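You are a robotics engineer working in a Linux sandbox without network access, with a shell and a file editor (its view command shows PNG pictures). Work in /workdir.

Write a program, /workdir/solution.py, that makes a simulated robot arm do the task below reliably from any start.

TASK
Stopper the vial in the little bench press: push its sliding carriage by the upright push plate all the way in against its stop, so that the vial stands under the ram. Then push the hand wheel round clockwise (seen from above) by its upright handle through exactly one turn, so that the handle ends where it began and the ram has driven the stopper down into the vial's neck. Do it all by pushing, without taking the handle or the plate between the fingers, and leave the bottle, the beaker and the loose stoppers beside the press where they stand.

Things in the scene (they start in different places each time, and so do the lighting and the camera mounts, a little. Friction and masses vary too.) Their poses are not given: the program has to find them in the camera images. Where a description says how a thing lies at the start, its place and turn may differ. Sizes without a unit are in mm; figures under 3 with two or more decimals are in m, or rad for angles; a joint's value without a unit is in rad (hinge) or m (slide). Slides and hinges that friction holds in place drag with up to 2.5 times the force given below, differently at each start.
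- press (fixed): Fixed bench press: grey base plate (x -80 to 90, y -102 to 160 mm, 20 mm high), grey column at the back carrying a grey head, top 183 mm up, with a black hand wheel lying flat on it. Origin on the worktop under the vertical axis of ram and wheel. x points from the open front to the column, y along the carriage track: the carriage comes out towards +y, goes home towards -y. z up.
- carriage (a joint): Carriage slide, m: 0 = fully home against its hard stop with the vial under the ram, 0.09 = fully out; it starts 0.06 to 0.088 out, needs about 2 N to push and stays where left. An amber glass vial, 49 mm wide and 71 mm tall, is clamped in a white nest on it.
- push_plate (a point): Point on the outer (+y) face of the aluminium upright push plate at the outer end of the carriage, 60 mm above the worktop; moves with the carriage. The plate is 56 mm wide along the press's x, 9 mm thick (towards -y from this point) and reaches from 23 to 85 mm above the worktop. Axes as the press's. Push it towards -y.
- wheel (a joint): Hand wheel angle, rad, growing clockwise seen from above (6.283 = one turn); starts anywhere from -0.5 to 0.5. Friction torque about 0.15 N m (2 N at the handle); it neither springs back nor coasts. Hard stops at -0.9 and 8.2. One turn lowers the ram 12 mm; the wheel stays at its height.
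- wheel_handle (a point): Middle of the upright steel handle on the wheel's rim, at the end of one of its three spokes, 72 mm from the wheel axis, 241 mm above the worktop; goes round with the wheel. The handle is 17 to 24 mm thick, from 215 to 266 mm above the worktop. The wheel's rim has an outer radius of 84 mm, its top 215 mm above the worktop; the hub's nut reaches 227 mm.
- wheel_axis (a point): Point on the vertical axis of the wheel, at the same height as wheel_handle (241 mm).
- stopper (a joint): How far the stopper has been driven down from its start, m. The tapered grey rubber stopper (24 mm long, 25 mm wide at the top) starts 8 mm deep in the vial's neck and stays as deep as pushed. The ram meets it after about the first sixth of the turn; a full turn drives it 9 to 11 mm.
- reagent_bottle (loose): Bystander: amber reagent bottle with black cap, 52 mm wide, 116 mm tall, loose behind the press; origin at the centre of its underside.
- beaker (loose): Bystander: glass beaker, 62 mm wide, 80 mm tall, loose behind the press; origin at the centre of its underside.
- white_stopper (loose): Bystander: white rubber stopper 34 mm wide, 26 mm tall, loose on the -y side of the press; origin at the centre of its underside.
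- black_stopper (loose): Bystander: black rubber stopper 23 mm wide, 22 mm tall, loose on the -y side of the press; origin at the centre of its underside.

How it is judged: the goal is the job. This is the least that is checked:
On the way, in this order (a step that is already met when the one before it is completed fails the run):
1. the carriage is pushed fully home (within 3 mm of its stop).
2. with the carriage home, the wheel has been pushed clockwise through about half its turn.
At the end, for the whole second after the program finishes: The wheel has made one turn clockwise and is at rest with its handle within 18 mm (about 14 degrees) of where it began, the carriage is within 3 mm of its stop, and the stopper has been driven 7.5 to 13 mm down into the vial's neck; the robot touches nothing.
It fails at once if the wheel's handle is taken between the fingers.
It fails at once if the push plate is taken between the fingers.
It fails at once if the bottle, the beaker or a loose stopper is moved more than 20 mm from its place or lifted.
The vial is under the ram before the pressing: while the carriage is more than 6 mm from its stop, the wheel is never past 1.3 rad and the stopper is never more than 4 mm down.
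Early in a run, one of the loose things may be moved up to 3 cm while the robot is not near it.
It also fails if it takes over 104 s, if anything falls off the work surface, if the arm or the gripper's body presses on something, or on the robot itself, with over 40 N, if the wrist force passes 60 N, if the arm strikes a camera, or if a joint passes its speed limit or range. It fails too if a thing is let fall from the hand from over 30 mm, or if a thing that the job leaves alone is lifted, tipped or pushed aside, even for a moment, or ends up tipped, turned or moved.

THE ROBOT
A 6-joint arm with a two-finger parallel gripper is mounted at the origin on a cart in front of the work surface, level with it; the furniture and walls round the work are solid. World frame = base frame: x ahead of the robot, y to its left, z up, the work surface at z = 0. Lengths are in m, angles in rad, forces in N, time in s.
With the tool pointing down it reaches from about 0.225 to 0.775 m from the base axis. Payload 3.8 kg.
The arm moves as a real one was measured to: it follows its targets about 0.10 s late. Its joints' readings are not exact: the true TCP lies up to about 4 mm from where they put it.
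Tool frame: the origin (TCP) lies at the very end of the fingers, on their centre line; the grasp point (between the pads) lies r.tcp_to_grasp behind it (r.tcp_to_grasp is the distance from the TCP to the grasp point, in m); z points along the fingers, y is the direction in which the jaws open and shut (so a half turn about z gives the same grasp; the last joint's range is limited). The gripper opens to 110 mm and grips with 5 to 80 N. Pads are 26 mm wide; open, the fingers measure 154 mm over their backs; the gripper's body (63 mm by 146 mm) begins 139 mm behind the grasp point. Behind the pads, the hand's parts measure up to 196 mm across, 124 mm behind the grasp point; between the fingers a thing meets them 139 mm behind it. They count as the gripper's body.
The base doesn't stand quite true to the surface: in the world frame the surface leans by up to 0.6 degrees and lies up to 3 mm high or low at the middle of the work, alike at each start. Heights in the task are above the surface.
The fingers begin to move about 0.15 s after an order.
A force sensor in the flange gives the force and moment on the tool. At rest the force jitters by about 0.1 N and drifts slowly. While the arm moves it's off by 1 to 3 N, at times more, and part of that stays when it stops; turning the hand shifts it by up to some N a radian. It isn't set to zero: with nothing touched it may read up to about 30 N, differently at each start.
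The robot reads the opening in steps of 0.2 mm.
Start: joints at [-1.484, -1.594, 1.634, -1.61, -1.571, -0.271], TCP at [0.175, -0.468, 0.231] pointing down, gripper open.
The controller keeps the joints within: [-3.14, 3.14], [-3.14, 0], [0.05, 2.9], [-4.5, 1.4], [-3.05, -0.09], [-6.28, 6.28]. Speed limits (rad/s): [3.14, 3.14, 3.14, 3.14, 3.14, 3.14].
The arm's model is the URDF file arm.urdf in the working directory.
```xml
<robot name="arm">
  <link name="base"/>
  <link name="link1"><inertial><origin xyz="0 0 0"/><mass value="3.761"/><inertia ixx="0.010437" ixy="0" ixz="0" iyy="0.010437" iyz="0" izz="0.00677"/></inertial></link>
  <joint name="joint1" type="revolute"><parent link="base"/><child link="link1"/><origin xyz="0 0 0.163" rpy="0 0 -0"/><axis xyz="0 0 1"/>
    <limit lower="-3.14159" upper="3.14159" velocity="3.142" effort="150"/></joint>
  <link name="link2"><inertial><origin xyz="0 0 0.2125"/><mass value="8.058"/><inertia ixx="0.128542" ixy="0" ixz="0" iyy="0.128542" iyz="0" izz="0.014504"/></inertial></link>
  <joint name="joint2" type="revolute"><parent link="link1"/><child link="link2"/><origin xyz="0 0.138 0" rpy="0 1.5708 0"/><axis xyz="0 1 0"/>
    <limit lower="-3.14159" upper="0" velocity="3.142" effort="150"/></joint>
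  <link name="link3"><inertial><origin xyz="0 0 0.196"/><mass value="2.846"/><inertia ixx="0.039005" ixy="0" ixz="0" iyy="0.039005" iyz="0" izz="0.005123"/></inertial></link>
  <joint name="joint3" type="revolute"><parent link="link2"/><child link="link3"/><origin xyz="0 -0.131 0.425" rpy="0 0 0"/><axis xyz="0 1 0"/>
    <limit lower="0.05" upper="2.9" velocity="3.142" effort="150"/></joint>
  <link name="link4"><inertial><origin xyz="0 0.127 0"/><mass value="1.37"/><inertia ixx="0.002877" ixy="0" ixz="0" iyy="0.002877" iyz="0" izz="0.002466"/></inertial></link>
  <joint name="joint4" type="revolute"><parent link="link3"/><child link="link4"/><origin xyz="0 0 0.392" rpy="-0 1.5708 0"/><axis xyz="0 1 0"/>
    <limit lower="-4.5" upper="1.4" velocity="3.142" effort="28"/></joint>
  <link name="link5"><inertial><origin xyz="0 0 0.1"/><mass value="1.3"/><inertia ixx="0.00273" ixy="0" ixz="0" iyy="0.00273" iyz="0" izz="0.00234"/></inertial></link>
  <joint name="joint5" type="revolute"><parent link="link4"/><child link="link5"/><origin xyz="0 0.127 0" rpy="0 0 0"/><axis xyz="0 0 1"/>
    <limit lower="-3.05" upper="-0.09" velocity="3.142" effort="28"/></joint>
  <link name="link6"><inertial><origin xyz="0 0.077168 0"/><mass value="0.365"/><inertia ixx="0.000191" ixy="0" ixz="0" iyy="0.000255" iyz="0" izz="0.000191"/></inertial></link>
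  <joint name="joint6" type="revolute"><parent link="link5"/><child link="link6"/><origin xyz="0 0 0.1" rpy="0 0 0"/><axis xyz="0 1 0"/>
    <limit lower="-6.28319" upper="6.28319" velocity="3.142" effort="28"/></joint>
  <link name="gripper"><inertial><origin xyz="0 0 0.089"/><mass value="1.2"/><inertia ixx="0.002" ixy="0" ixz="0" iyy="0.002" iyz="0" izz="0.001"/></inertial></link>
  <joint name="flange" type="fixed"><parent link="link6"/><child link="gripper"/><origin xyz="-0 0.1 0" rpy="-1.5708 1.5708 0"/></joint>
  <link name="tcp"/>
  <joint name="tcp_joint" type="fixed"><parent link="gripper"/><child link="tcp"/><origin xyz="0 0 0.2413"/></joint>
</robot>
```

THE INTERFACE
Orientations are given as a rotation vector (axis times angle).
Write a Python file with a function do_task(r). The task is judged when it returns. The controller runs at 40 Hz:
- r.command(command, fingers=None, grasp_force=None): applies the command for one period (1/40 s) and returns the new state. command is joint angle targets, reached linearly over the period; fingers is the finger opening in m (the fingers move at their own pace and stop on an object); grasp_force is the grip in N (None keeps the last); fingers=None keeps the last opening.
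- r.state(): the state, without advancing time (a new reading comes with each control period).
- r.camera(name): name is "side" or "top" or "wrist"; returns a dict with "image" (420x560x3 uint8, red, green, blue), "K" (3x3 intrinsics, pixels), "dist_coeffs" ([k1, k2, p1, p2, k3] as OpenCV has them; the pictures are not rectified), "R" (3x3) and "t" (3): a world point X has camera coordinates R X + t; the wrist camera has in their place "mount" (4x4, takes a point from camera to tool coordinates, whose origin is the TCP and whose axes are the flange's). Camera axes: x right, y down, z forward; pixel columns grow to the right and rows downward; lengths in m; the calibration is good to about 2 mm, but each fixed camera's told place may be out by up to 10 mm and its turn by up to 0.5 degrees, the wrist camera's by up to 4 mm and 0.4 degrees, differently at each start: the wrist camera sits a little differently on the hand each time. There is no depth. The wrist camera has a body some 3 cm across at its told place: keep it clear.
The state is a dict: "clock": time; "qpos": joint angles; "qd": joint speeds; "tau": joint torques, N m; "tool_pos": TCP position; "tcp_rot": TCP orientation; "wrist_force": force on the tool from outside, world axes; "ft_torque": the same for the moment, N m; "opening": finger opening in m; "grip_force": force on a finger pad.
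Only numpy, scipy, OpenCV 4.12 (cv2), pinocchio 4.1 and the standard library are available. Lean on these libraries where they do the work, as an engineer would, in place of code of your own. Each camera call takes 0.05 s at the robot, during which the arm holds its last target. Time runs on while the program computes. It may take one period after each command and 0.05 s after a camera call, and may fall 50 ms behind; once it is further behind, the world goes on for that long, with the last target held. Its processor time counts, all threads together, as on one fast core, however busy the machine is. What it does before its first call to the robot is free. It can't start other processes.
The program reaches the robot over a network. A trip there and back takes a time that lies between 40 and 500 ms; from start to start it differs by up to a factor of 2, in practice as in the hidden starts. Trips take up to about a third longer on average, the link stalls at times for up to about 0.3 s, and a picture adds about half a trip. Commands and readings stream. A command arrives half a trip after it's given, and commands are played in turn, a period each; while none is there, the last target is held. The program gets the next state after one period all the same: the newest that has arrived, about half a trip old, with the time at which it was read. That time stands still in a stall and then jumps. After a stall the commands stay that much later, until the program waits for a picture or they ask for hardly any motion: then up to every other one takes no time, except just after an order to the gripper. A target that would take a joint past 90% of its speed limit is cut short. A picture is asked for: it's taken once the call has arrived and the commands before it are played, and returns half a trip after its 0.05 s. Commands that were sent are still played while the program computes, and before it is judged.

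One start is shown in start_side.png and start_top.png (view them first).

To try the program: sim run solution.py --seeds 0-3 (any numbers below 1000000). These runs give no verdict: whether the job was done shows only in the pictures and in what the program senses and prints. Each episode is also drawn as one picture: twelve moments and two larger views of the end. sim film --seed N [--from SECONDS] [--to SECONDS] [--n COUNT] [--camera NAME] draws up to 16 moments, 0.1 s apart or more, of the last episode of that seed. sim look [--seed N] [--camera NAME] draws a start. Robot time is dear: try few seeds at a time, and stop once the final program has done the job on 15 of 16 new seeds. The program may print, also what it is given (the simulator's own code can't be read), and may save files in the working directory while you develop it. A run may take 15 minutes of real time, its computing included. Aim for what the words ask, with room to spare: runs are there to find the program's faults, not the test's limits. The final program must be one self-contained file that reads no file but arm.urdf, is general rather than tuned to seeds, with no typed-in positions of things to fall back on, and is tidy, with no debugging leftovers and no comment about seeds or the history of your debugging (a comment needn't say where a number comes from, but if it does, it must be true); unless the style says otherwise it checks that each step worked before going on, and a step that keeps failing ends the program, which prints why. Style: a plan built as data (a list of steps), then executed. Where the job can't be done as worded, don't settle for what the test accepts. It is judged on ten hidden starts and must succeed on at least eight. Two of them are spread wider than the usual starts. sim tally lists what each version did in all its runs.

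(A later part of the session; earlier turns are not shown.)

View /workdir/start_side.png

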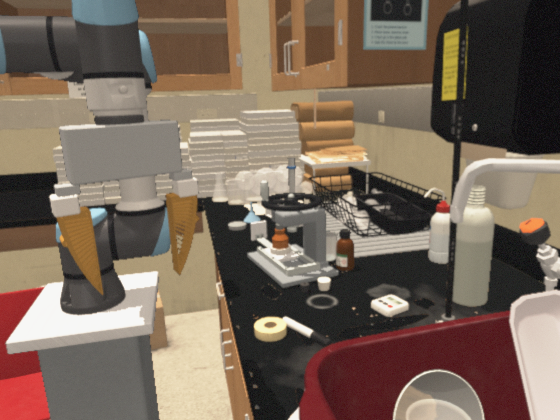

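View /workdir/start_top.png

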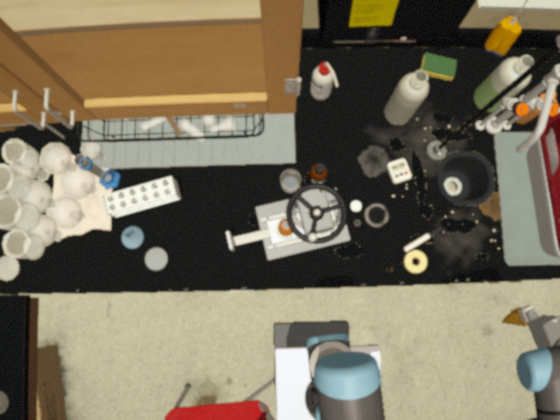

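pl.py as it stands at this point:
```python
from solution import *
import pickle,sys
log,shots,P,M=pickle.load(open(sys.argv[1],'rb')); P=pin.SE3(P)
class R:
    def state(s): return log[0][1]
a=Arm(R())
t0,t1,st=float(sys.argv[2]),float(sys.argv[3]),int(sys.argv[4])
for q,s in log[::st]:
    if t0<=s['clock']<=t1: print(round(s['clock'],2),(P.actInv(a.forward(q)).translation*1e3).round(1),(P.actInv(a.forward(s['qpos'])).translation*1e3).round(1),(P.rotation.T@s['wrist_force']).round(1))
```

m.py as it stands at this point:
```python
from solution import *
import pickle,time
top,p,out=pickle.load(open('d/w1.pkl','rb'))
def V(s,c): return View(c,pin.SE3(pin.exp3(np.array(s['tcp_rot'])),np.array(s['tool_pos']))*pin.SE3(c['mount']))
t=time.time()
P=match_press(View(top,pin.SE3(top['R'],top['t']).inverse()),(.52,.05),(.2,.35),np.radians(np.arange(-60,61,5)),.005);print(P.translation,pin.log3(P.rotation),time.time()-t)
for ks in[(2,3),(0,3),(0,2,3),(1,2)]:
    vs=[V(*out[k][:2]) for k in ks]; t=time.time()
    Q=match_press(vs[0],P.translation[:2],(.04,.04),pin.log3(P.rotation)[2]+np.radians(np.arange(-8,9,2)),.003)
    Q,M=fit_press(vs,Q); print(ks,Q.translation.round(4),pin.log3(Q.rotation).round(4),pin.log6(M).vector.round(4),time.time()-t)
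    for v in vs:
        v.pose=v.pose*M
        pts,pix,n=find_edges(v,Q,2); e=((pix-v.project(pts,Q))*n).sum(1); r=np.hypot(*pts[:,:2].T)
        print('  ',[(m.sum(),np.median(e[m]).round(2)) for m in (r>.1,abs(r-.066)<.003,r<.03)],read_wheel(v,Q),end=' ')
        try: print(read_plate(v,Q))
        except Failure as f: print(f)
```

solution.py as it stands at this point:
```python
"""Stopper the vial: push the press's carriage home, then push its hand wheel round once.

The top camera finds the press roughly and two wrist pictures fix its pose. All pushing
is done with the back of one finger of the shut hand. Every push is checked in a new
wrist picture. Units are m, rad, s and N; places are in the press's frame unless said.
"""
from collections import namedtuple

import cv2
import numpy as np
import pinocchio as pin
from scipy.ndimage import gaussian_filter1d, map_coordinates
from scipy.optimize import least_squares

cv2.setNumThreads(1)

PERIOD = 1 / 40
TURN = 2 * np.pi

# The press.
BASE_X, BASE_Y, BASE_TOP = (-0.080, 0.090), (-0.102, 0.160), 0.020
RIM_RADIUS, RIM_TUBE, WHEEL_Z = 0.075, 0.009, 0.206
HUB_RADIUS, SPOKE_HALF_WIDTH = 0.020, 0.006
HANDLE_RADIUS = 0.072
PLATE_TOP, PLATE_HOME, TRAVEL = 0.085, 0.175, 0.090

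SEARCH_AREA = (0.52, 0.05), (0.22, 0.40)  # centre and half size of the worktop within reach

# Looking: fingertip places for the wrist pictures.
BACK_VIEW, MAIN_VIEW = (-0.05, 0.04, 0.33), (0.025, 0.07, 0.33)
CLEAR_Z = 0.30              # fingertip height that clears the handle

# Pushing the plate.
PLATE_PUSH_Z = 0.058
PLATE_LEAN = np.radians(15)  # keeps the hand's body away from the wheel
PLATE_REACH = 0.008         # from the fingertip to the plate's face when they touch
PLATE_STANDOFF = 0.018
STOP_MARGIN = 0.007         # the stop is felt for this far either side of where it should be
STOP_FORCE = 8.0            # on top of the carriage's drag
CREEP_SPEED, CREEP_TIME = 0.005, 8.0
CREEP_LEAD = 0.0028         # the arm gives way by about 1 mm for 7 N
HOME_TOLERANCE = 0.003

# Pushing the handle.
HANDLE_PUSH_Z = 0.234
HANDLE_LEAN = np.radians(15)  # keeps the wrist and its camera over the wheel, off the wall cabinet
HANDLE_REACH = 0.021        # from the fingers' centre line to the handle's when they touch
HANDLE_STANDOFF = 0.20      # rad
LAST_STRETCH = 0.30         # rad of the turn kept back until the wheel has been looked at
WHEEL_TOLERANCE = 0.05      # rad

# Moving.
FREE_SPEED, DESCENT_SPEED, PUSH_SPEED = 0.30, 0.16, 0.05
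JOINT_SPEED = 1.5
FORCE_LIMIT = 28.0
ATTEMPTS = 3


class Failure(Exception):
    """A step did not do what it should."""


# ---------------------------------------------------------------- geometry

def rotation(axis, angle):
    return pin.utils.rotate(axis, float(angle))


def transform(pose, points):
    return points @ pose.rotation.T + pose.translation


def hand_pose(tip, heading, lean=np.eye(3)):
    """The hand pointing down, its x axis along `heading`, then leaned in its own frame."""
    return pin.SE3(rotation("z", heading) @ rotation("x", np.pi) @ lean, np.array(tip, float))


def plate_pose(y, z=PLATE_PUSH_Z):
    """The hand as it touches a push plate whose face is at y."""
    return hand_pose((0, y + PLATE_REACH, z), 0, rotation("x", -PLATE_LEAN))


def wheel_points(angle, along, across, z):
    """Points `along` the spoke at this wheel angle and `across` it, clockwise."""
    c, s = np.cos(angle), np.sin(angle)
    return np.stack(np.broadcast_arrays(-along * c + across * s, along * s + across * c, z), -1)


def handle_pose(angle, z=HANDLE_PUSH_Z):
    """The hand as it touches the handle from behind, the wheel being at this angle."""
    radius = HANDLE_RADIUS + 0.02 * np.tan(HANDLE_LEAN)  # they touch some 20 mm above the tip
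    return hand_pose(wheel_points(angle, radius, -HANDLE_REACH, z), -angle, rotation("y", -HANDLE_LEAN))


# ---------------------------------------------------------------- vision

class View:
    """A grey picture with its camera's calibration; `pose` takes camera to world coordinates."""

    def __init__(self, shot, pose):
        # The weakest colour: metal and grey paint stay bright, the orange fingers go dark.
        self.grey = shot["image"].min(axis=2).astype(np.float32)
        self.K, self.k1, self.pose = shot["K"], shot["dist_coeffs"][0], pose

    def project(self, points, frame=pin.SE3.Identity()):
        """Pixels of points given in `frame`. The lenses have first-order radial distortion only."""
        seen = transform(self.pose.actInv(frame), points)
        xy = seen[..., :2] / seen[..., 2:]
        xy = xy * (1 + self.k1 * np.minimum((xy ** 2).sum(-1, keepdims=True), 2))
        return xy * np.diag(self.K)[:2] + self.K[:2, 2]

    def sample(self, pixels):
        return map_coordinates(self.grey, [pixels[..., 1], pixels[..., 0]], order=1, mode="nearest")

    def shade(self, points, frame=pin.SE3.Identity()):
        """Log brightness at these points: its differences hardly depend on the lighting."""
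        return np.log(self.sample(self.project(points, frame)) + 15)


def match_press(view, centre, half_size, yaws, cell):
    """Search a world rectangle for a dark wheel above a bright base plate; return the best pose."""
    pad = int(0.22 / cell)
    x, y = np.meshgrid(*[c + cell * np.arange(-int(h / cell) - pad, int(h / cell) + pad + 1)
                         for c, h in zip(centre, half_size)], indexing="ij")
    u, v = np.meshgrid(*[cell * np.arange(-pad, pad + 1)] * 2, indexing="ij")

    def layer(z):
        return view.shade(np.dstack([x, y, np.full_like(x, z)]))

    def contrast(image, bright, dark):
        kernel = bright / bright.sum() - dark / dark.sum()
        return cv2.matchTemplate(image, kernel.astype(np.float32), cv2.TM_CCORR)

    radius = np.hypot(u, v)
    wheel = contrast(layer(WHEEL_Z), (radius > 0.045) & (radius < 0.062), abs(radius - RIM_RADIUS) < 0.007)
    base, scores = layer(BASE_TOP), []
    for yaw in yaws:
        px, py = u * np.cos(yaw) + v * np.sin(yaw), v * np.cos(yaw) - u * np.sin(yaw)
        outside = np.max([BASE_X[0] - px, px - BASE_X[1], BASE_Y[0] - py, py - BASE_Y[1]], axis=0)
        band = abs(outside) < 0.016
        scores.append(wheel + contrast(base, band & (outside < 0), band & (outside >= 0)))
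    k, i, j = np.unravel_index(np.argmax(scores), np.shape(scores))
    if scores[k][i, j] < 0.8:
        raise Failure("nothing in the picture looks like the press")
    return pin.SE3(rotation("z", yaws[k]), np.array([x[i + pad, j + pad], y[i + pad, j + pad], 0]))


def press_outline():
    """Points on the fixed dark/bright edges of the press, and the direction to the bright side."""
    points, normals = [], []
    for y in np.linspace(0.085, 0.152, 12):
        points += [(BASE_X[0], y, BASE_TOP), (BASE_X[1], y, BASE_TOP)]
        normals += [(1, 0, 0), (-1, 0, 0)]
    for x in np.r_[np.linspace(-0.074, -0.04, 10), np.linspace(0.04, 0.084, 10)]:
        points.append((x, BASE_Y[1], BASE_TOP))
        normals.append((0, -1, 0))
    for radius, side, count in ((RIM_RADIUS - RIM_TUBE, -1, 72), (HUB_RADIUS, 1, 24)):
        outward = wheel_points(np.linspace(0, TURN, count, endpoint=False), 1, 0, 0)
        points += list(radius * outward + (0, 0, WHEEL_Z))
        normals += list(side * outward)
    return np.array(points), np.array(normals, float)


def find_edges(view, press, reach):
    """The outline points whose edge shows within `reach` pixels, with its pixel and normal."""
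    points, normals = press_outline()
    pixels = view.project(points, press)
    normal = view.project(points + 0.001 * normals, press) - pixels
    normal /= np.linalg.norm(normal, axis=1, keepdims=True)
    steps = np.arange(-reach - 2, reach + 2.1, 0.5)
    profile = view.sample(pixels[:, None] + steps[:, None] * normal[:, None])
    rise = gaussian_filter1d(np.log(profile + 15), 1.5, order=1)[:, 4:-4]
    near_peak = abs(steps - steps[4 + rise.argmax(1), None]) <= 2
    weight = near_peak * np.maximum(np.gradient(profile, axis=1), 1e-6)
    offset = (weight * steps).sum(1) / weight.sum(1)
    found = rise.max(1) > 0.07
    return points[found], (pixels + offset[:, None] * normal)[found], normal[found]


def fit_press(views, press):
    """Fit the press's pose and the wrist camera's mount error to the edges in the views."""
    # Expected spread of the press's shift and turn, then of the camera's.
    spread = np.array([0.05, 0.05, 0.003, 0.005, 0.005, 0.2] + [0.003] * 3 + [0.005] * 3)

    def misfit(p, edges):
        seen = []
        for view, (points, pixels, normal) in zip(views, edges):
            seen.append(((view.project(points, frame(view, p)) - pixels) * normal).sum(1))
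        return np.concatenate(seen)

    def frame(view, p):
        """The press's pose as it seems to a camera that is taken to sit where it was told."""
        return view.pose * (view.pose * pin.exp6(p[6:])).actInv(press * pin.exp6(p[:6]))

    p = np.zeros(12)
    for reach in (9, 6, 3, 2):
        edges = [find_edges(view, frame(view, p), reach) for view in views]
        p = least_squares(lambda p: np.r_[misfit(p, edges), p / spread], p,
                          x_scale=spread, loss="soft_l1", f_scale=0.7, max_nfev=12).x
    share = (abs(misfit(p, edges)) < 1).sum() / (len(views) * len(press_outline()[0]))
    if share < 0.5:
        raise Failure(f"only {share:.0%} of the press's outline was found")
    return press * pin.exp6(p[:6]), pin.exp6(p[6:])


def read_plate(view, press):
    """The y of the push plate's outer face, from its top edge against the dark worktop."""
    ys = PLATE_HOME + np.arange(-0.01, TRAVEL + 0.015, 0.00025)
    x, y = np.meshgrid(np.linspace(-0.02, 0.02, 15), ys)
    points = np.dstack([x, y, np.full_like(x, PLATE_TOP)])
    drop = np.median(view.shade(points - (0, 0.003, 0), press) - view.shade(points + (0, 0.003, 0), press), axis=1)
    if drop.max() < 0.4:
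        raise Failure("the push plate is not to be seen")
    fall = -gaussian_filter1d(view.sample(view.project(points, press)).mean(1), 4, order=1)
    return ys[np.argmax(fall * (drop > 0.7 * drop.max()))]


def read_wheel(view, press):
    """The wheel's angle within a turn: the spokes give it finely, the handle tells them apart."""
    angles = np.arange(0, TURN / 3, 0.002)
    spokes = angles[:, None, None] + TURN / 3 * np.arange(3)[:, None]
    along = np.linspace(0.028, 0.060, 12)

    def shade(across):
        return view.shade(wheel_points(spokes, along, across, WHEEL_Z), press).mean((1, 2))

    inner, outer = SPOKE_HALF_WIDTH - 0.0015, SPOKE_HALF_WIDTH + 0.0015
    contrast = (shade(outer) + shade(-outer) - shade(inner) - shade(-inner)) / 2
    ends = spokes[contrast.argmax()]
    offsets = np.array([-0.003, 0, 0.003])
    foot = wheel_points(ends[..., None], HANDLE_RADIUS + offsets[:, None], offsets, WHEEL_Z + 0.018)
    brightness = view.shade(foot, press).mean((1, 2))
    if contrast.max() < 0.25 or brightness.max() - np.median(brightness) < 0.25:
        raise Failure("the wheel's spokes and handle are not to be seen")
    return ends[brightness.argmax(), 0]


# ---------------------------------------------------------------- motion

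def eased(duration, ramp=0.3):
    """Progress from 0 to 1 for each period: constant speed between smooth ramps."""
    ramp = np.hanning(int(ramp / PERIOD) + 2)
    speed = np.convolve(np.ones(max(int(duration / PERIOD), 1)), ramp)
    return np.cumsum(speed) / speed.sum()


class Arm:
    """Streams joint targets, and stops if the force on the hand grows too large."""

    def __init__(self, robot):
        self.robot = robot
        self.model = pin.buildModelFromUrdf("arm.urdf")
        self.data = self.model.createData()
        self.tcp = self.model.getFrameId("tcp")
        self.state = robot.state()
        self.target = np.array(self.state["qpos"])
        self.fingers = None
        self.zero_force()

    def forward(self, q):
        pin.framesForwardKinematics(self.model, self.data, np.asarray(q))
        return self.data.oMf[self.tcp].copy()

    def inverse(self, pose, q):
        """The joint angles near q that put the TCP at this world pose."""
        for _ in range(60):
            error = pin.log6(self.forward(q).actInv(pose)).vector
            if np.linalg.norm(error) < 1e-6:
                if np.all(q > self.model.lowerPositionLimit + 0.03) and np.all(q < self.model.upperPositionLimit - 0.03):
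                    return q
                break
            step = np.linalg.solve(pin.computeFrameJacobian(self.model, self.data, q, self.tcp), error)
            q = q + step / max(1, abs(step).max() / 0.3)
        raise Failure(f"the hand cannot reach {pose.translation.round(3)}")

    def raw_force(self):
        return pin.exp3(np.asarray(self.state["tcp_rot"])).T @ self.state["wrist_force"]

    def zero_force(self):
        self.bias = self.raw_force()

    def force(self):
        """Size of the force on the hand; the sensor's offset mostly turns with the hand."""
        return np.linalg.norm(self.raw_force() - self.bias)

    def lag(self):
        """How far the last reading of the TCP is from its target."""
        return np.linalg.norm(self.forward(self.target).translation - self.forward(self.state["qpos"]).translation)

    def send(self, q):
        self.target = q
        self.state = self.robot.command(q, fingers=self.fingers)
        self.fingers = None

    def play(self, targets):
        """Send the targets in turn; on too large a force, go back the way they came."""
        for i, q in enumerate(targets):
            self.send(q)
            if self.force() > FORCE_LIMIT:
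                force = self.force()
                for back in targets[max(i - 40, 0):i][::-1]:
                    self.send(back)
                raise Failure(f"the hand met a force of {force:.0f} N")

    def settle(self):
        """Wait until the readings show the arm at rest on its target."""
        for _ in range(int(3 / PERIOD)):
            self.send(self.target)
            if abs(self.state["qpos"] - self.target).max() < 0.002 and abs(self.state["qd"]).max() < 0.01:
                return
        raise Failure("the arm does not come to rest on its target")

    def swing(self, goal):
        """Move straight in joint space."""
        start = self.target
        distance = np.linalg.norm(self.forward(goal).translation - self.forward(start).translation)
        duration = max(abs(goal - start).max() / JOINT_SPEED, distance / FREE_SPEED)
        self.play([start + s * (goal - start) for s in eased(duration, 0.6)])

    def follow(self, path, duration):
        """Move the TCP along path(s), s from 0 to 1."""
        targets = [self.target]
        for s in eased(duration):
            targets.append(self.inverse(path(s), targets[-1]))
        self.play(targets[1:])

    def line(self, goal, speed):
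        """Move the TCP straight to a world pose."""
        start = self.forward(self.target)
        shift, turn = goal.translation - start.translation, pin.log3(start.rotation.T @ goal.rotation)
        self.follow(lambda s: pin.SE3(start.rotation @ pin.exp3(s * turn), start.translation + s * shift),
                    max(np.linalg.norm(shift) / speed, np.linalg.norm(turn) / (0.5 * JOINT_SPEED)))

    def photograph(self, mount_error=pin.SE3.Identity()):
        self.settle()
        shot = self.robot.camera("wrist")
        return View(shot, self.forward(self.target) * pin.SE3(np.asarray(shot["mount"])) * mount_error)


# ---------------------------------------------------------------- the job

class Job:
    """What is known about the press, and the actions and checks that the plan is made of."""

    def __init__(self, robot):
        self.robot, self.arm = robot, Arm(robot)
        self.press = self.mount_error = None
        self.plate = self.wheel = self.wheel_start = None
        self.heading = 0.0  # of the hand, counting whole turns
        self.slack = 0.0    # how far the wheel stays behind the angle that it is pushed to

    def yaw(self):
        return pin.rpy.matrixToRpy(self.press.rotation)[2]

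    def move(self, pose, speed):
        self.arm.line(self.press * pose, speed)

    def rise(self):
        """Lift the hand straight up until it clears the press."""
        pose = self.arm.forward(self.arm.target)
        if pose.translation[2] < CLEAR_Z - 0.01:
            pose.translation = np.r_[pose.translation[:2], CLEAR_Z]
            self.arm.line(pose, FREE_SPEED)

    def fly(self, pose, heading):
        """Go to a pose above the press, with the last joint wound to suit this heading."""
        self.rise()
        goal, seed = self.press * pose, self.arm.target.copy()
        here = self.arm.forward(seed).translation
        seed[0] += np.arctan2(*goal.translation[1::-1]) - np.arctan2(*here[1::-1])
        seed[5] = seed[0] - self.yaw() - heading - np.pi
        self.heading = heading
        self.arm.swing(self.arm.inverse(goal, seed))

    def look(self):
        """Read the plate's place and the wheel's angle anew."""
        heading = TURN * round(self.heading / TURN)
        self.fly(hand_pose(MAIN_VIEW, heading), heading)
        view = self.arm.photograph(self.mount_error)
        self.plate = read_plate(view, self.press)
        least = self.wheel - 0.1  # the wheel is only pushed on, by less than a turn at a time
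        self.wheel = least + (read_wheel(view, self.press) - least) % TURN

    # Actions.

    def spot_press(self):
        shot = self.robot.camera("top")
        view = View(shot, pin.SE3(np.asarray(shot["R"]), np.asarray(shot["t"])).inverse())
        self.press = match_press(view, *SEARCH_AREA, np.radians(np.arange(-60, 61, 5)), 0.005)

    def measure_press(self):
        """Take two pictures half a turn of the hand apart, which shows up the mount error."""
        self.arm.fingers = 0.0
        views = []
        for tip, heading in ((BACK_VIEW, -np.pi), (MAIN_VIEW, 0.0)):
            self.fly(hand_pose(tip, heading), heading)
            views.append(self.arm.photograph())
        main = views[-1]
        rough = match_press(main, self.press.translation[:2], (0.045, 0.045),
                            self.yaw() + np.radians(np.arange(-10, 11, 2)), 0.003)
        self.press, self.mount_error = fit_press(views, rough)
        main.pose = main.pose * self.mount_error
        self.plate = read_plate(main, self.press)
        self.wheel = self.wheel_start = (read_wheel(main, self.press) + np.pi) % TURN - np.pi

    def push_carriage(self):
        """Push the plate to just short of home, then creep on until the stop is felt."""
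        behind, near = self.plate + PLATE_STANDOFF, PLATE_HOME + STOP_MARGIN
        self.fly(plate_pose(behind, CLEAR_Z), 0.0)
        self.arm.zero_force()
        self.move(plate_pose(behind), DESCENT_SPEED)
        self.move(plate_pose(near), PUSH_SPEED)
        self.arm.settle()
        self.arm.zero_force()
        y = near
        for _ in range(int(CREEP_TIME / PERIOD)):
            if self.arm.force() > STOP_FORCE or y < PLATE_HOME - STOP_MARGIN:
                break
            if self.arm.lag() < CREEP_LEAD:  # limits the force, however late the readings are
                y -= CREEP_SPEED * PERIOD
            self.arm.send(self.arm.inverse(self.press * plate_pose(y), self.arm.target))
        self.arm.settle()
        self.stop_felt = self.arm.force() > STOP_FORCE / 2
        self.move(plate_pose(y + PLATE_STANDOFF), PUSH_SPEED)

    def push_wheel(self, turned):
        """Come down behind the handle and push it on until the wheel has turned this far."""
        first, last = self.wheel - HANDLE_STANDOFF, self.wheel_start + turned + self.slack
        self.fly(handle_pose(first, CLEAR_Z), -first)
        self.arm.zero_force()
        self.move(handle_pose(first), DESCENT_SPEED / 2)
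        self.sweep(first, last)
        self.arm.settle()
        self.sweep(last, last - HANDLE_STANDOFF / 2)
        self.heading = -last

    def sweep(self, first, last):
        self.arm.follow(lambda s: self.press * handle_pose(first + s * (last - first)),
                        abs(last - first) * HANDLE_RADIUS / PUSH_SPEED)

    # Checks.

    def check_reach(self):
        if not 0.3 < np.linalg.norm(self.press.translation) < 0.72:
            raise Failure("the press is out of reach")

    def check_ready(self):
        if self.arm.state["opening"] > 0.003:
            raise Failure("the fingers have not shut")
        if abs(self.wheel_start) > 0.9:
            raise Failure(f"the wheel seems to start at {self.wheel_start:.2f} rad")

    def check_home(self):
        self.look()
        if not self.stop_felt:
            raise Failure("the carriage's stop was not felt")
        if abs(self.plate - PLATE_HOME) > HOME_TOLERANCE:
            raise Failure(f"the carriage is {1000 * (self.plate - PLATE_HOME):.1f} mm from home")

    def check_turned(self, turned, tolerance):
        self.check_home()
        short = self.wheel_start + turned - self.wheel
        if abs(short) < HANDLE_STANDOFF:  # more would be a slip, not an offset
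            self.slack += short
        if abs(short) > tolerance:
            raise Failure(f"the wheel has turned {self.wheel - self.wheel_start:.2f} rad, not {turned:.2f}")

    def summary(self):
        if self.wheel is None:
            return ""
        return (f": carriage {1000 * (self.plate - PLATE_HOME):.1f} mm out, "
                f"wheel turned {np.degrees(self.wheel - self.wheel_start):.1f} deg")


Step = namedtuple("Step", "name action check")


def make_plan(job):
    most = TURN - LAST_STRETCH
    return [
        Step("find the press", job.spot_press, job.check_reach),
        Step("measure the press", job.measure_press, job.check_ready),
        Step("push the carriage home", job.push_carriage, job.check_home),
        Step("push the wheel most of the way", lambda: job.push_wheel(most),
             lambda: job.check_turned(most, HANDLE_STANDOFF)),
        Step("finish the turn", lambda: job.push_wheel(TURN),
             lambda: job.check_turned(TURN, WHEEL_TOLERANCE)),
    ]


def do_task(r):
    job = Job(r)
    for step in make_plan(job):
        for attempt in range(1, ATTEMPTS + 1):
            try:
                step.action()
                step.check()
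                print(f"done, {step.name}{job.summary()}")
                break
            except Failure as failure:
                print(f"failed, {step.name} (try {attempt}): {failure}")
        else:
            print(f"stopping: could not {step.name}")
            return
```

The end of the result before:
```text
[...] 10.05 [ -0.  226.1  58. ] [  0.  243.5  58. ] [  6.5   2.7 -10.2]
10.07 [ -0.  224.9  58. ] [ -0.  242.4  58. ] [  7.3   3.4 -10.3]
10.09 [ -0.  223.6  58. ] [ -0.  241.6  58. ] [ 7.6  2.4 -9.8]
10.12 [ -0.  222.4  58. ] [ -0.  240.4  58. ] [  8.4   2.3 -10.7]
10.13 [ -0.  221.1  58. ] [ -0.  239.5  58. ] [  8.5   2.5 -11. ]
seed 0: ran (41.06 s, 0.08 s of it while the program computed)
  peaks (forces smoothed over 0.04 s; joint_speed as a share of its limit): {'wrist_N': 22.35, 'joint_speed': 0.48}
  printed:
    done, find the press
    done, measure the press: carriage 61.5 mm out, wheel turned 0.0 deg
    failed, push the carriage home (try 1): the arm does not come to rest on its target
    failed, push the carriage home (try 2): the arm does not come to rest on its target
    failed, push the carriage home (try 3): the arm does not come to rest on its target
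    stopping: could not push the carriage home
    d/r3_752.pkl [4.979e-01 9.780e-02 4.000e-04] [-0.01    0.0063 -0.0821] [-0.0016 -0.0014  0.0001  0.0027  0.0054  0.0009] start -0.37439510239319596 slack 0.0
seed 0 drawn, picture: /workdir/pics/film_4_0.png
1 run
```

```bash
cd /workdir; python3 - <<'E'
s=open('solution.py').read()
s=s.replace('''    def settle(self):
        """Wait until the readings show the arm at rest on its target."""''','''    def settle(self, tolerance=0.001):
        """Wait until the readings show the joints at rest, within `tolerance` of their targets."""''')
s=s.replace('self.target).max() < 0.002 and','self.target).max() < tolerance and')
s=s.replace('''        self.arm.settle()
        self.arm.zero_force()
        y = near''','''        self.arm.settle(LOADED_SAG)
        self.arm.zero_force()
        y = near''')
s=s.replace('''        self.arm.settle()
        self.stop_felt = self.arm.force() > STOP_FORCE / 2
''','''        self.stop_felt = self.arm.force() > STOP_FORCE
''')
s=s.replace('''        self.arm.settle()
        self.sweep(last''','''        self.arm.settle(LOADED_SAG)
        self.sweep(last''')
s=s.replace("FORCE_LIMIT = 28.0","LOADED_SAG = 0.01           # rad that a joint may stay off its target while pushing\nFORCE_LIMIT = 30.0")
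s=s.replace("        self.heading = 0.0  #","        self.stop_felt = False\n        self.heading = 0.0  #")
s=s.replace('''            try:
                step.action()''','''            try:
                if attempt > 1 and step.pushes:
                    job.look()  # the failed try may have left things anywhere
                step.action()''')
s=s.replace('"name action check")','"name action check pushes", defaults=[False])')
s=s.replace("job.check_home),","job.check_home, pushes=True),").replace("HANDLE_STANDOFF)),","HANDLE_STANDOFF), pushes=True),").replace("WHEEL_TOLERANCE)),","WHEEL_TOLERANCE), pushes=True),")
s=s.replace("CREEP_LEAD = 0.0028 ","CREEP_LEAD = 0.0025 ")
open('solution.py','w').write(s)
E
python3 pl.py d/r3*.pkl 10.5 15 4; cat solution.py wrap.py > dev.py; echo "HOME_TOLERANCE=.008" >> dev.py; sim run dev.py --seeds 0
```

```text
10.5 [ -0.  262.5  82.2] [1.000e-01 2.626e+02 1.372e+02] [ 7.2 -2.7 -8.4]
10.59 [ -0.  262.5  66.9] [1.000e-01 2.625e+02 1.225e+02] [ 7.5 -2.  -8.7]
10.68 [ -0.  262.5  58.8] [1.000e-01 2.626e+02 1.077e+02] [ 8.1 -2.3 -8.2]
10.8 [ -0.  262.5  58. ] [1.000e-01 2.625e+02 8.880e+01] [ 6.7 -3.3 -9.1]
10.89 [ -0.  262.2  58. ] [  0.  262.5  74.3] [ 7.9 -2.8 -9.7]
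10.99 [ -0.  259.7  58. ] [-2.000e-01  2.623e+02  6.240e+01] [  7.3  -2.1 -11.2]
11.1 [ -0.  254.9  58. ] [-2.000e-01  2.624e+02  5.830e+01] [  7.   -3.  -10.1]
11.21 [ -0.  249.8  58. ] [ -0.  261.7  58. ] [  6.7  -1.6 -10. ]
11.3 [ -0.  244.7  58. ] [-1.000e-01  2.592e+02  5.790e+01] [ 6.5 -2.  -9.4]
11.41 [ -0.  239.6  58. ] [ -0.  254.5  58. ] [  7.6  -2.2 -10.4]
11.51 [ -0.  234.5  58. ] [  0. 250.  58.] [  7.3  -1.6 -10.4]
11.61 [ -0.  229.4  58. ] [  0.  245.1  58. ] [ 6.6 -1.9 -9.4]
11.7 [ -0.  224.3  58. ] [ -0.  240.9  58. ] [  7.6   1.8 -10.4]
11.8 [ -0.  219.3  58. ] [-1.000e-01  2.358e+02  5.800e+01] [  7.8   2.3 -10.4]
11.9 [ -0.  214.2  58. ] [-1.000e-01  2.308e+02  5.800e+01] [  8.2   1.7 -10.7]
11.99 [ -0.  209.1  58. ] [-1.000e-01  2.261e+02  5.790e+01] [  7.2   1.9 -10.9]
12.08 [ -0. 204.  58.] [-1.000e-01  2.214e+02  5.790e+01] [  7.    2.2 -10.4]
12.21 [ -0.  198.9  58. ] [-2.000e-01  2.151e+02  5.790e+01] [  6.5   1.7 -10.5]
12.3 [ -0.  193.9  58. ] [-2.000e-01  2.104e+02  5.790e+01] [  5.9   2.5 -11.2]
12.37 [ -0.  190.6  58. ] [-2.00e-01  2.07e+02  5.79e+01] [  6.3   2.3 -10.7]
12.5 [ -0. 190.  58.] [ -0.3 200.2  57.9] [  6.8   2.6 -10.9]
12.6 [ -0. 190.  58.] [ -0.3 195.3  57.8] [  6.5   2.3 -10.8]
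12.7 [ -0. 190.  58.] [ -0.3 191.8  57.9] [  6.    1.2 -11.2]
12.8 [ -0. 190.  58.] [ -0.3 190.6  57.9] [  6.3   2.3 -10.9]
12.89 [ -0.  189.5  58. ] [ -0.3 190.5  57.9] [  6.3   2.  -10.8]
12.99 [ -0. 189.  58.] [ -0.3 190.5  57.9] [  6.5   1.9 -10.5]
13.11 [ -0.  188.5  58. ] [ -0.3 190.4  57.9] [  6.5   2.3 -10.9]
13.2 [ -0. 188.  58.] [ -0.3 190.   57.8] [  6.3   2.  -10.5]
13.31 [ -0.  187.5  58. ] [ -0.3 189.5  57.8] [  6.    1.4 -11. ]
13.39 [ -0. 187.  58.] [ -0.3 189.1  57.8] [  5.9   1.5 -10.7]
13.48 [ -0.  186.5  58. ] [ -0.3 188.6  57.8] [  5.    2.  -10.9]
13.59 [ -0. 186.  58.] [ -0.3 188.1  57.8] [  5.6   1.7 -11. ]
13.7 [ -0.  185.5  58. ] [ -0.3 187.5  57.8] [  5.8   1.5 -11. ]
13.81 [ -0. 185.  58.] [ -0.3 187.   57.8] [  5.6   1.6 -10.9]
13.88 [ -0.  184.5  58. ] [ -0.3 186.6  57.8] [  5.8   1.9 -11. ]
14.0 [ -0. 184.  58.] [ -0.3 186.   57.8] [  5.6   2.2 -10.6]
14.1 [ -0.  183.5  58. ] [ -0.3 185.5  57.8] [  5.2   2.1 -10.4]
14.2 [ -0. 183.  58.] [ -0.3 185.   57.8] [  5.6   2.  -10.9]
14.28 [ -0.  182.5  58. ] [ -0.3 184.6  57.8] [  5.3   1.9 -10.9]
14.4 [ -0. 182.  58.] [ -0.3 184.   57.8] [  5.9   1.4 -11. ]
14.5 [ -0.  181.5  58. ] [ -0.3 183.6  57.8] [  5.6   2.1 -10.7]
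14.58 [ -0. 181.  58.] [ -0.3 183.4  57.8] [  5.8   4.7 -11.3]
14.68 [ -0.  180.5  58. ] [ -0.3 183.3  57.8] [  6.1   7.1 -11.6]
14.8 [ -0.  180.3  58. ] [ -0.3 183.1  57.9] [  6.2  10.4 -11.7]
14.9 [ -0.  180.3  58. ] [ -0.3 183.   57.9] [  6.5  13.1 -11.8]
14.97 [ -0.  180.3  58. ] [ -0.3 182.9  57.9] [  6.8  15.2 -11.9]
seed 0: ran (41.05 s, 0.08 s of it while the program computed)
  peaks (forces smoothed over 0.04 s; joint_speed as a share of its limit): {'wrist_N': 17.18, 'joint_speed': 0.48}
  printed:
    done, find the press
    done, measure the press: carriage 61.5 mm out, wheel turned 0.0 deg
    done, push the carriage home: carriage 1.3 mm out, wheel turned -0.0 deg
    done, push the wheel most of the way: carriage 1.3 mm out, wheel turned 346.0 deg
    done, finish the turn: carriage 1.3 mm out, wheel turned 360.0 deg
    d/r4_752.pkl [4.979e-01 9.780e-02 4.000e-04] [-0.01    0.0063 -0.0821] [-0.0016 -0.0014  0.0001  0.0027  0.0054  0.0009] start -0.37439510239319596 slack -0.05600000000000005
seed 0 drawn, picture: /workdir/pics/film_5_0.png
1 run
```

```bash
cd /workdir; python3 pl.py d/r4*.pkl 18 42 16; sim film --seed 0 --from 19 --to 32 --n 12 --camera wrist
```

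View /workdir/pics/film_5_0.png

```text
18.68 [ 10.4  39.  321.6] [ 24.8  69.6 329.9] [  7.5  -0.9 -10.5]
19.07 [-45.4 -49.3 301.8] [ -0.8  18.2 316.3] [  6.2  -1.2 -10.7]
19.48 [-53.5 -59.7 299.6] [-50.5 -56.  300.6] [  7.3   0.4 -12. ]
19.86 [-53.5 -59.7 271.1] [-53.4 -59.7 296.7] [  7.7   0.7 -11. ]
20.27 [-53.5 -59.7 238.5] [-53.5 -59.7 264.2] [  8.4  -0.  -11.9]
20.67 [-55.8 -57.6 234. ] [-53.7 -59.7 235.7] [  8.2   1.1 -12.6]
21.07 [-69.3 -40.3 234. ] [-59.2 -54.  234. ] [  8.6  -0.6 -11.1]
21.47 [-77.7 -19.7 234. ] [-71.5 -36.1 234. ] [  8.3  -4.5 -12.4]
21.88 [-80.1   2.3 234. ] [-78.7 -14.6 234. ] [  7.9  -5.5 -11. ]
22.15 [-76.4  24.2 234. ] [-8.00e+01 -2.00e-01  2.34e+02] [  6.7  -6.  -12. ]
22.68 [-66.8  44.2 234. ] [-77.3  20.4 234. ] [  4.5  -7.8 -11.6]
23.07 [-52.1  60.9 234. ] [-69.   40.4 234. ] [  2.2  -8.  -10.2]
23.47 [-33.4  72.9 234. ] [-55.2  57.7 234. ] [  0.3  -8.9 -11. ]
23.86 [-12.2  79.2 234. ] [-37.6  70.5 233.9] [ -1.7  -7.4 -11. ]
24.06 [ 10.   79.5 234. ] [-27.5  75.  233.9] [ -3.5  -6.9 -12.1]
24.68 [ 31.5  73.7 234. ] [  3.9  79.9 233.9] [ -6.3  -3.  -10.6]
25.07 [ 50.5  62.3 234. ] [ 24.7  76.1 233.9] [ -5.7  -1.1 -11.6]
25.48 [ 65.6  46.  234. ] [ 45.   66.3 233.9] [ -6.2   1.4 -11.5]
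25.87 [ 75.7  26.3 234. ] [ 61.2  51.8 233.9] [ -4.9   3.9 -11.7]
26.26 [ 80.    4.5 234. ] [ 72.9  33.4 234. ] [ -3.4   5.8 -12.2]
26.67 [ 78.2 -17.7 234. ] [ 79.3  11.7 234. ] [ -1.1   8.2 -11.7]
26.92 [ 70.3 -38.4 234. ] [ 80.2  -2.2 234. ] [  0.1   8.1 -12.6]
27.44 [ 57.1 -56.3 234. ] [ 74.1 -30.7 234.1] [  2.8   7.6 -11.6]
27.88 [ 39.5 -69.8 234. ] [ 61.7 -51.4 234.1] [  4.7   6.7 -11.5]
28.27 [ 18.8 -77.9 234. ] [ 45.2 -66.3 234.1] [  5.8   6.  -11.8]
28.68 [ -3.3 -80.1 234. ] [ 24.9 -76.4 234.1] [  8.2   5.2 -11.3]
29.07 [-25.1 -76.1 234. ] [  4.8 -80.2 234.1] [  9.7   3.  -11.4]
29.48 [-44.8 -66.5 234. ] [-17.3 -78.4 234.1] [  9.8   1.9 -11.6]
29.88 [-47.3 -64.7 234. ] [-38.1 -70.6 234.1] [  9.2   0.9 -11.6]
30.15 [-47.3 -64.7 234. ] [-46.8 -65.2 234.1] [  9.1  -0.4 -10.5]
30.68 [-40.9 -68.9 234. ] [-47.1 -65.  234.1] [  9.5  -0.4 -10.7]
31.06 [-40.9 -69.6 280.9] [-40.8 -69.  234. ] [  7.6   1.8 -11.9]
31.48 [-39.6 -67.6 299.1] [-40.5 -69.8 294.8] [ 7.7  2.  -9.7]
31.82 [ -4.   -2.8 311.8] [-38.4 -65.7 299.4] [  8.1   1.6 -11.6]
32.27 [ 24.1  67.4 329.3] [-11.9 -19.  308.2] [  8.4  -1.1 -11.5]
32.67 [ 25.  70. 330.] [ 22.1  61.5 327.7] [ 7.  -1.4 -9.7]
33.43 [ 24.9  69.8 330. ] [ 25.  70. 330.] [ 6.7 -2.7 -9.9]
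33.83 [  8.4  22.4 318.1] [ 24.1  67.2 329.3] [ 8.5 -1.7 -9.4]
34.23 [-30.5 -58.7 301.9] [  1.3   5.1 314.2] [  8.7  -0.7 -10.6]
34.63 [-37.5 -70.8 299.9] [-34.1 -65.1 300.9] [  7.1   2.  -11.6]
35.04 [-37.5 -70.8 273.2] [-37.4 -70.8 295.9] [  8.    2.9 -10.7]
35.43 [-37.5 -70.8 240.3] [-37.5 -70.8 265.6] [  7.5   1.5 -11.7]
35.83 [-39.3 -69.8 234. ] [-37.7 -70.8 236. ] [  6.9   2.6 -11.8]
36.2 [-56.8 -56.6 234. ] [-42.  -68.2 234. ] [  7.6   1.4 -11.8]
36.63 [-61.5 -51.4 234. ] [-59.5 -53.7 234. ] [  8.9  -1.5 -12.1]
37.03 [-60.6 -52.4 234. ] [-61.3 -51.6 234. ] [ 10.2  -1.9 -12.1]
37.42 [-56.1 -57.3 237.7] [-58.  -55.3 234. ] [  8.6   0.2 -11.6]
37.84 [-56.5 -57.9 298.7] [-56.5 -57.5 260.6] [  7.4   0.2 -12.9]
38.2 [-32.2 -27.2 305. ] [-56.2 -57.7 298.7] [  8.3  -0.4 -11.8]
38.62 [ 20.7  60.7 327.3] [-20.5 -10.8 308.7] [  7.3  -1.5 -12.8]
39.03 [ 25.  70. 330.] [ 23.1  66.1 328.8] [  7.5  -1.9 -10.8]
picture: /workdir/pics/part_0_0.png
```

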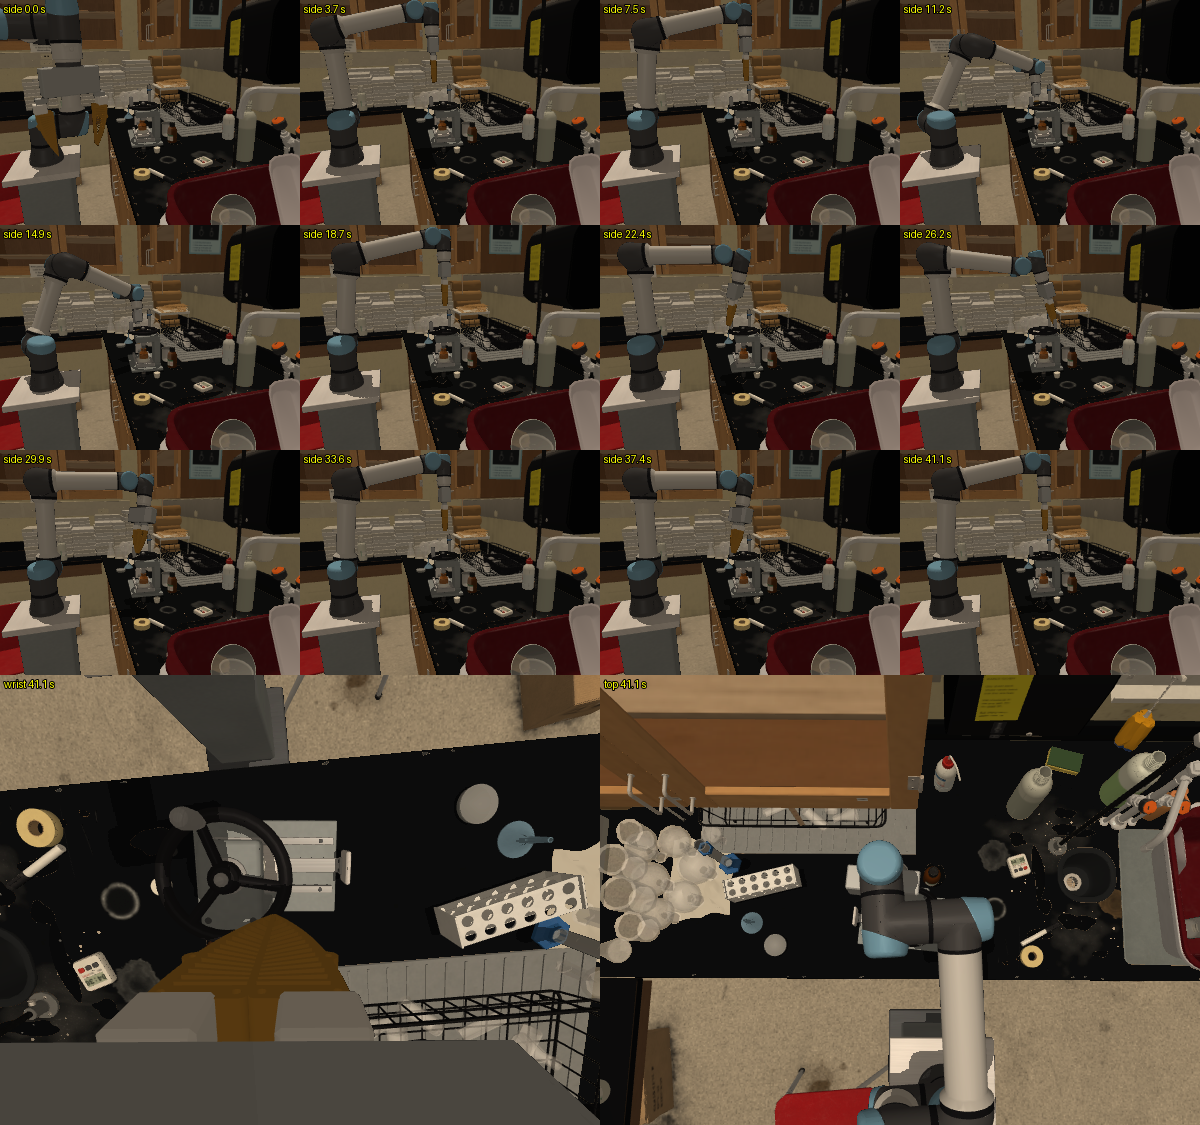

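View /workdir/pics/part_0_0.png

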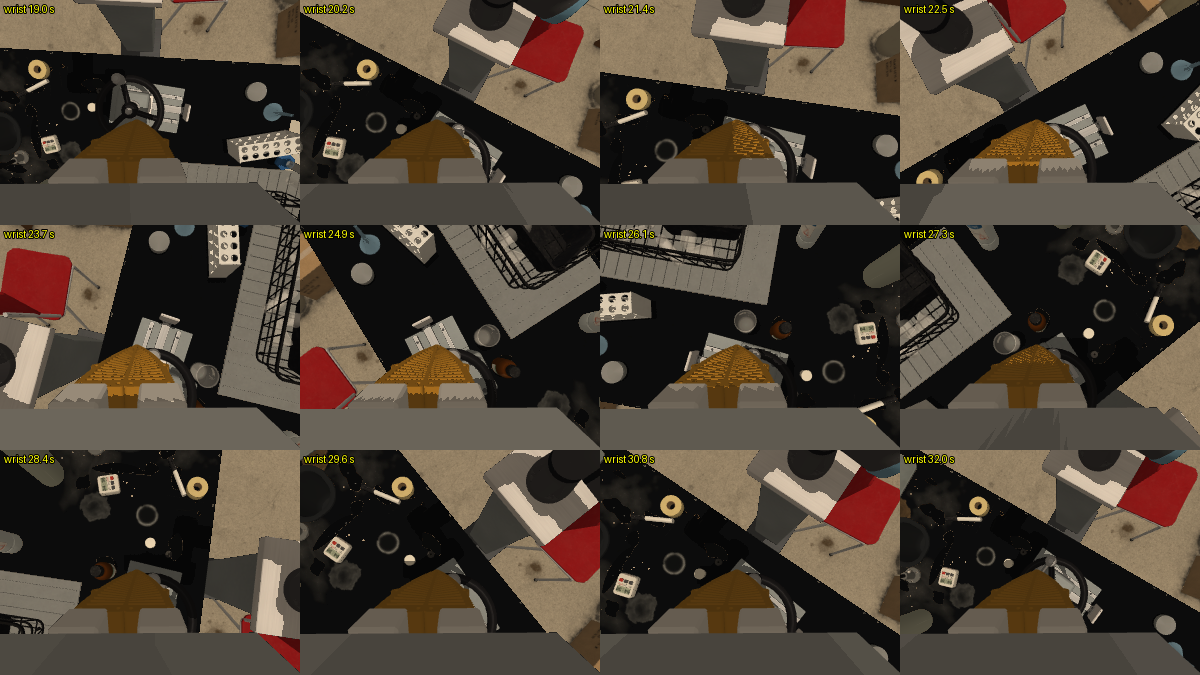

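```bash
cd /workdir; python3 - <<'E'
s=open('solution.py').read()
s=s.replace("0.085, 0.175, 0.090","0.085, 0.176, 0.090").replace("HANDLE_REACH = 0.021","HANDLE_REACH = 0.025").replace("PLATE_REACH = 0.008 ","PLATE_REACH = 0.0075")
s=s.replace('''hand_pose((0, y + PLATE_REACH, z), 0, rotation("x", -PLATE_LEAN))''','''hand_pose((0.003, y + PLATE_REACH, z), 0, rotation("y", PLATE_LEAN) @ rotation("x", -PLATE_LEAN))''')
s=s.replace("# keeps the hand's body away from the wheel","# both away from the wheel and away from the wall cabinet")
open('solution.py','w').write(s)
E
for s in $(seq 9 40); do sim look --seed $s --camera top >/dev/null; done; cat > m.py <<'E'
from solution import *
import pickle
s,o=pickle.load(open('d/cap0.pkl','rb')); c=o['top']; T=[]
import solution,re
src=open('solution.py').read().replace("    if scores[k][i, j] < 0.8:","    print(scores[k][i,j].round(2),end=' ')\n    if scores[k][i, j] < 0.8:"); exec(src)
for i in range(1,41):
    im=cv2.imread(f'pics/look_{i}.png'); c['image']=im[...,::-1].copy(); v=View(c,pin.SE3(c['R'],c['t']).inverse())
    P=match_press(v,*SEARCH_AREA,np.radians(np.arange(-60,61,5)),.005); print(i,P.translation[:2].round(3),np.degrees(pin.log3(P.rotation)[2]).round())
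    for p in v.project(press_outline()[0],P)[::3]: cv2.circle(im,tuple(np.round(p).astype(int)),0,(0,255,0))
    T.append(im[110:300,150:400])
cv2.imwrite('v.png',np.vstack([np.hstack(T[i:i+8]) for i in range(0,40,8)]))
E
python3 m.py
```

View /workdir/v.png

```text
1.5 1 [0.535 0.12 ] 20.0
1.57 2 [ 0.57  -0.025] 0.0
1.49 3 [ 0.54  -0.025] 10.0
1.68 4 [0.54  0.035] 0.0
1.58 5 [ 0.51  -0.015] 5.0
1.29 6 [0.535 0.02 ] 5.0
1.45 7 [0.495 0.195] 0.0
1.45 8 [0.55  0.005] 20.0
1.65 9 [0.525 0.01 ] 15.0
1.3 10 [0.53 0.05] 0.0
1.54 11 [ 0.51  -0.045] -5.0
1.71 12 [0.495 0.03 ] 0.0
1.16 13 [0.575 0.065] 5.0
1.49 14 [0.495 0.   ] 20.0
1.08 15 [0.485 0.135] -5.0
1.65 16 [0.52 0.07] 5.0
1.29 17 [0.535 0.06 ] 5.0
1.47 18 [0.505 0.09 ] -5.0
1.25 19 [0.495 0.125] -5.0
1.4 20 [ 0.535 -0.03 ] 10.0
1.42 21 [ 0.515 -0.02 ] -5.0
1.63 22 [0.49 0.06] 15.0
1.45 23 [0.55 0.  ] -5.0
1.43 24 [ 0.525 -0.01 ] 5.0
1.18 25 [ 0.55  -0.005] 5.0
1.24 26 [0.515 0.08 ] 15.0
1.59 27 [0.52 0.11] 0.0
1.57 28 [0.57  0.025] -5.0
1.58 29 [0.505 0.08 ] 0.0
1.53 30 [ 0.57 -0.04] 10.0
1.5 31 [0.545 0.005] 5.0
1.76 32 [ 0.53 -0.06] 5.0
1.65 33 [ 0.485 -0.05 ] 5.0
1.18 34 [ 0.545 -0.04 ] 15.0
1.14 35 [ 0.515 -0.07 ] 20.0
1.31 36 [ 0.575 -0.055] 5.0
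1.68 37 [0.505 0.07 ] 15.0
1.34 38 [ 0.54 -0.01] 15.0
1.66 39 [ 0.515 -0.045] 5.0
1.22 40 [0.52 0.  ] -5.0
```

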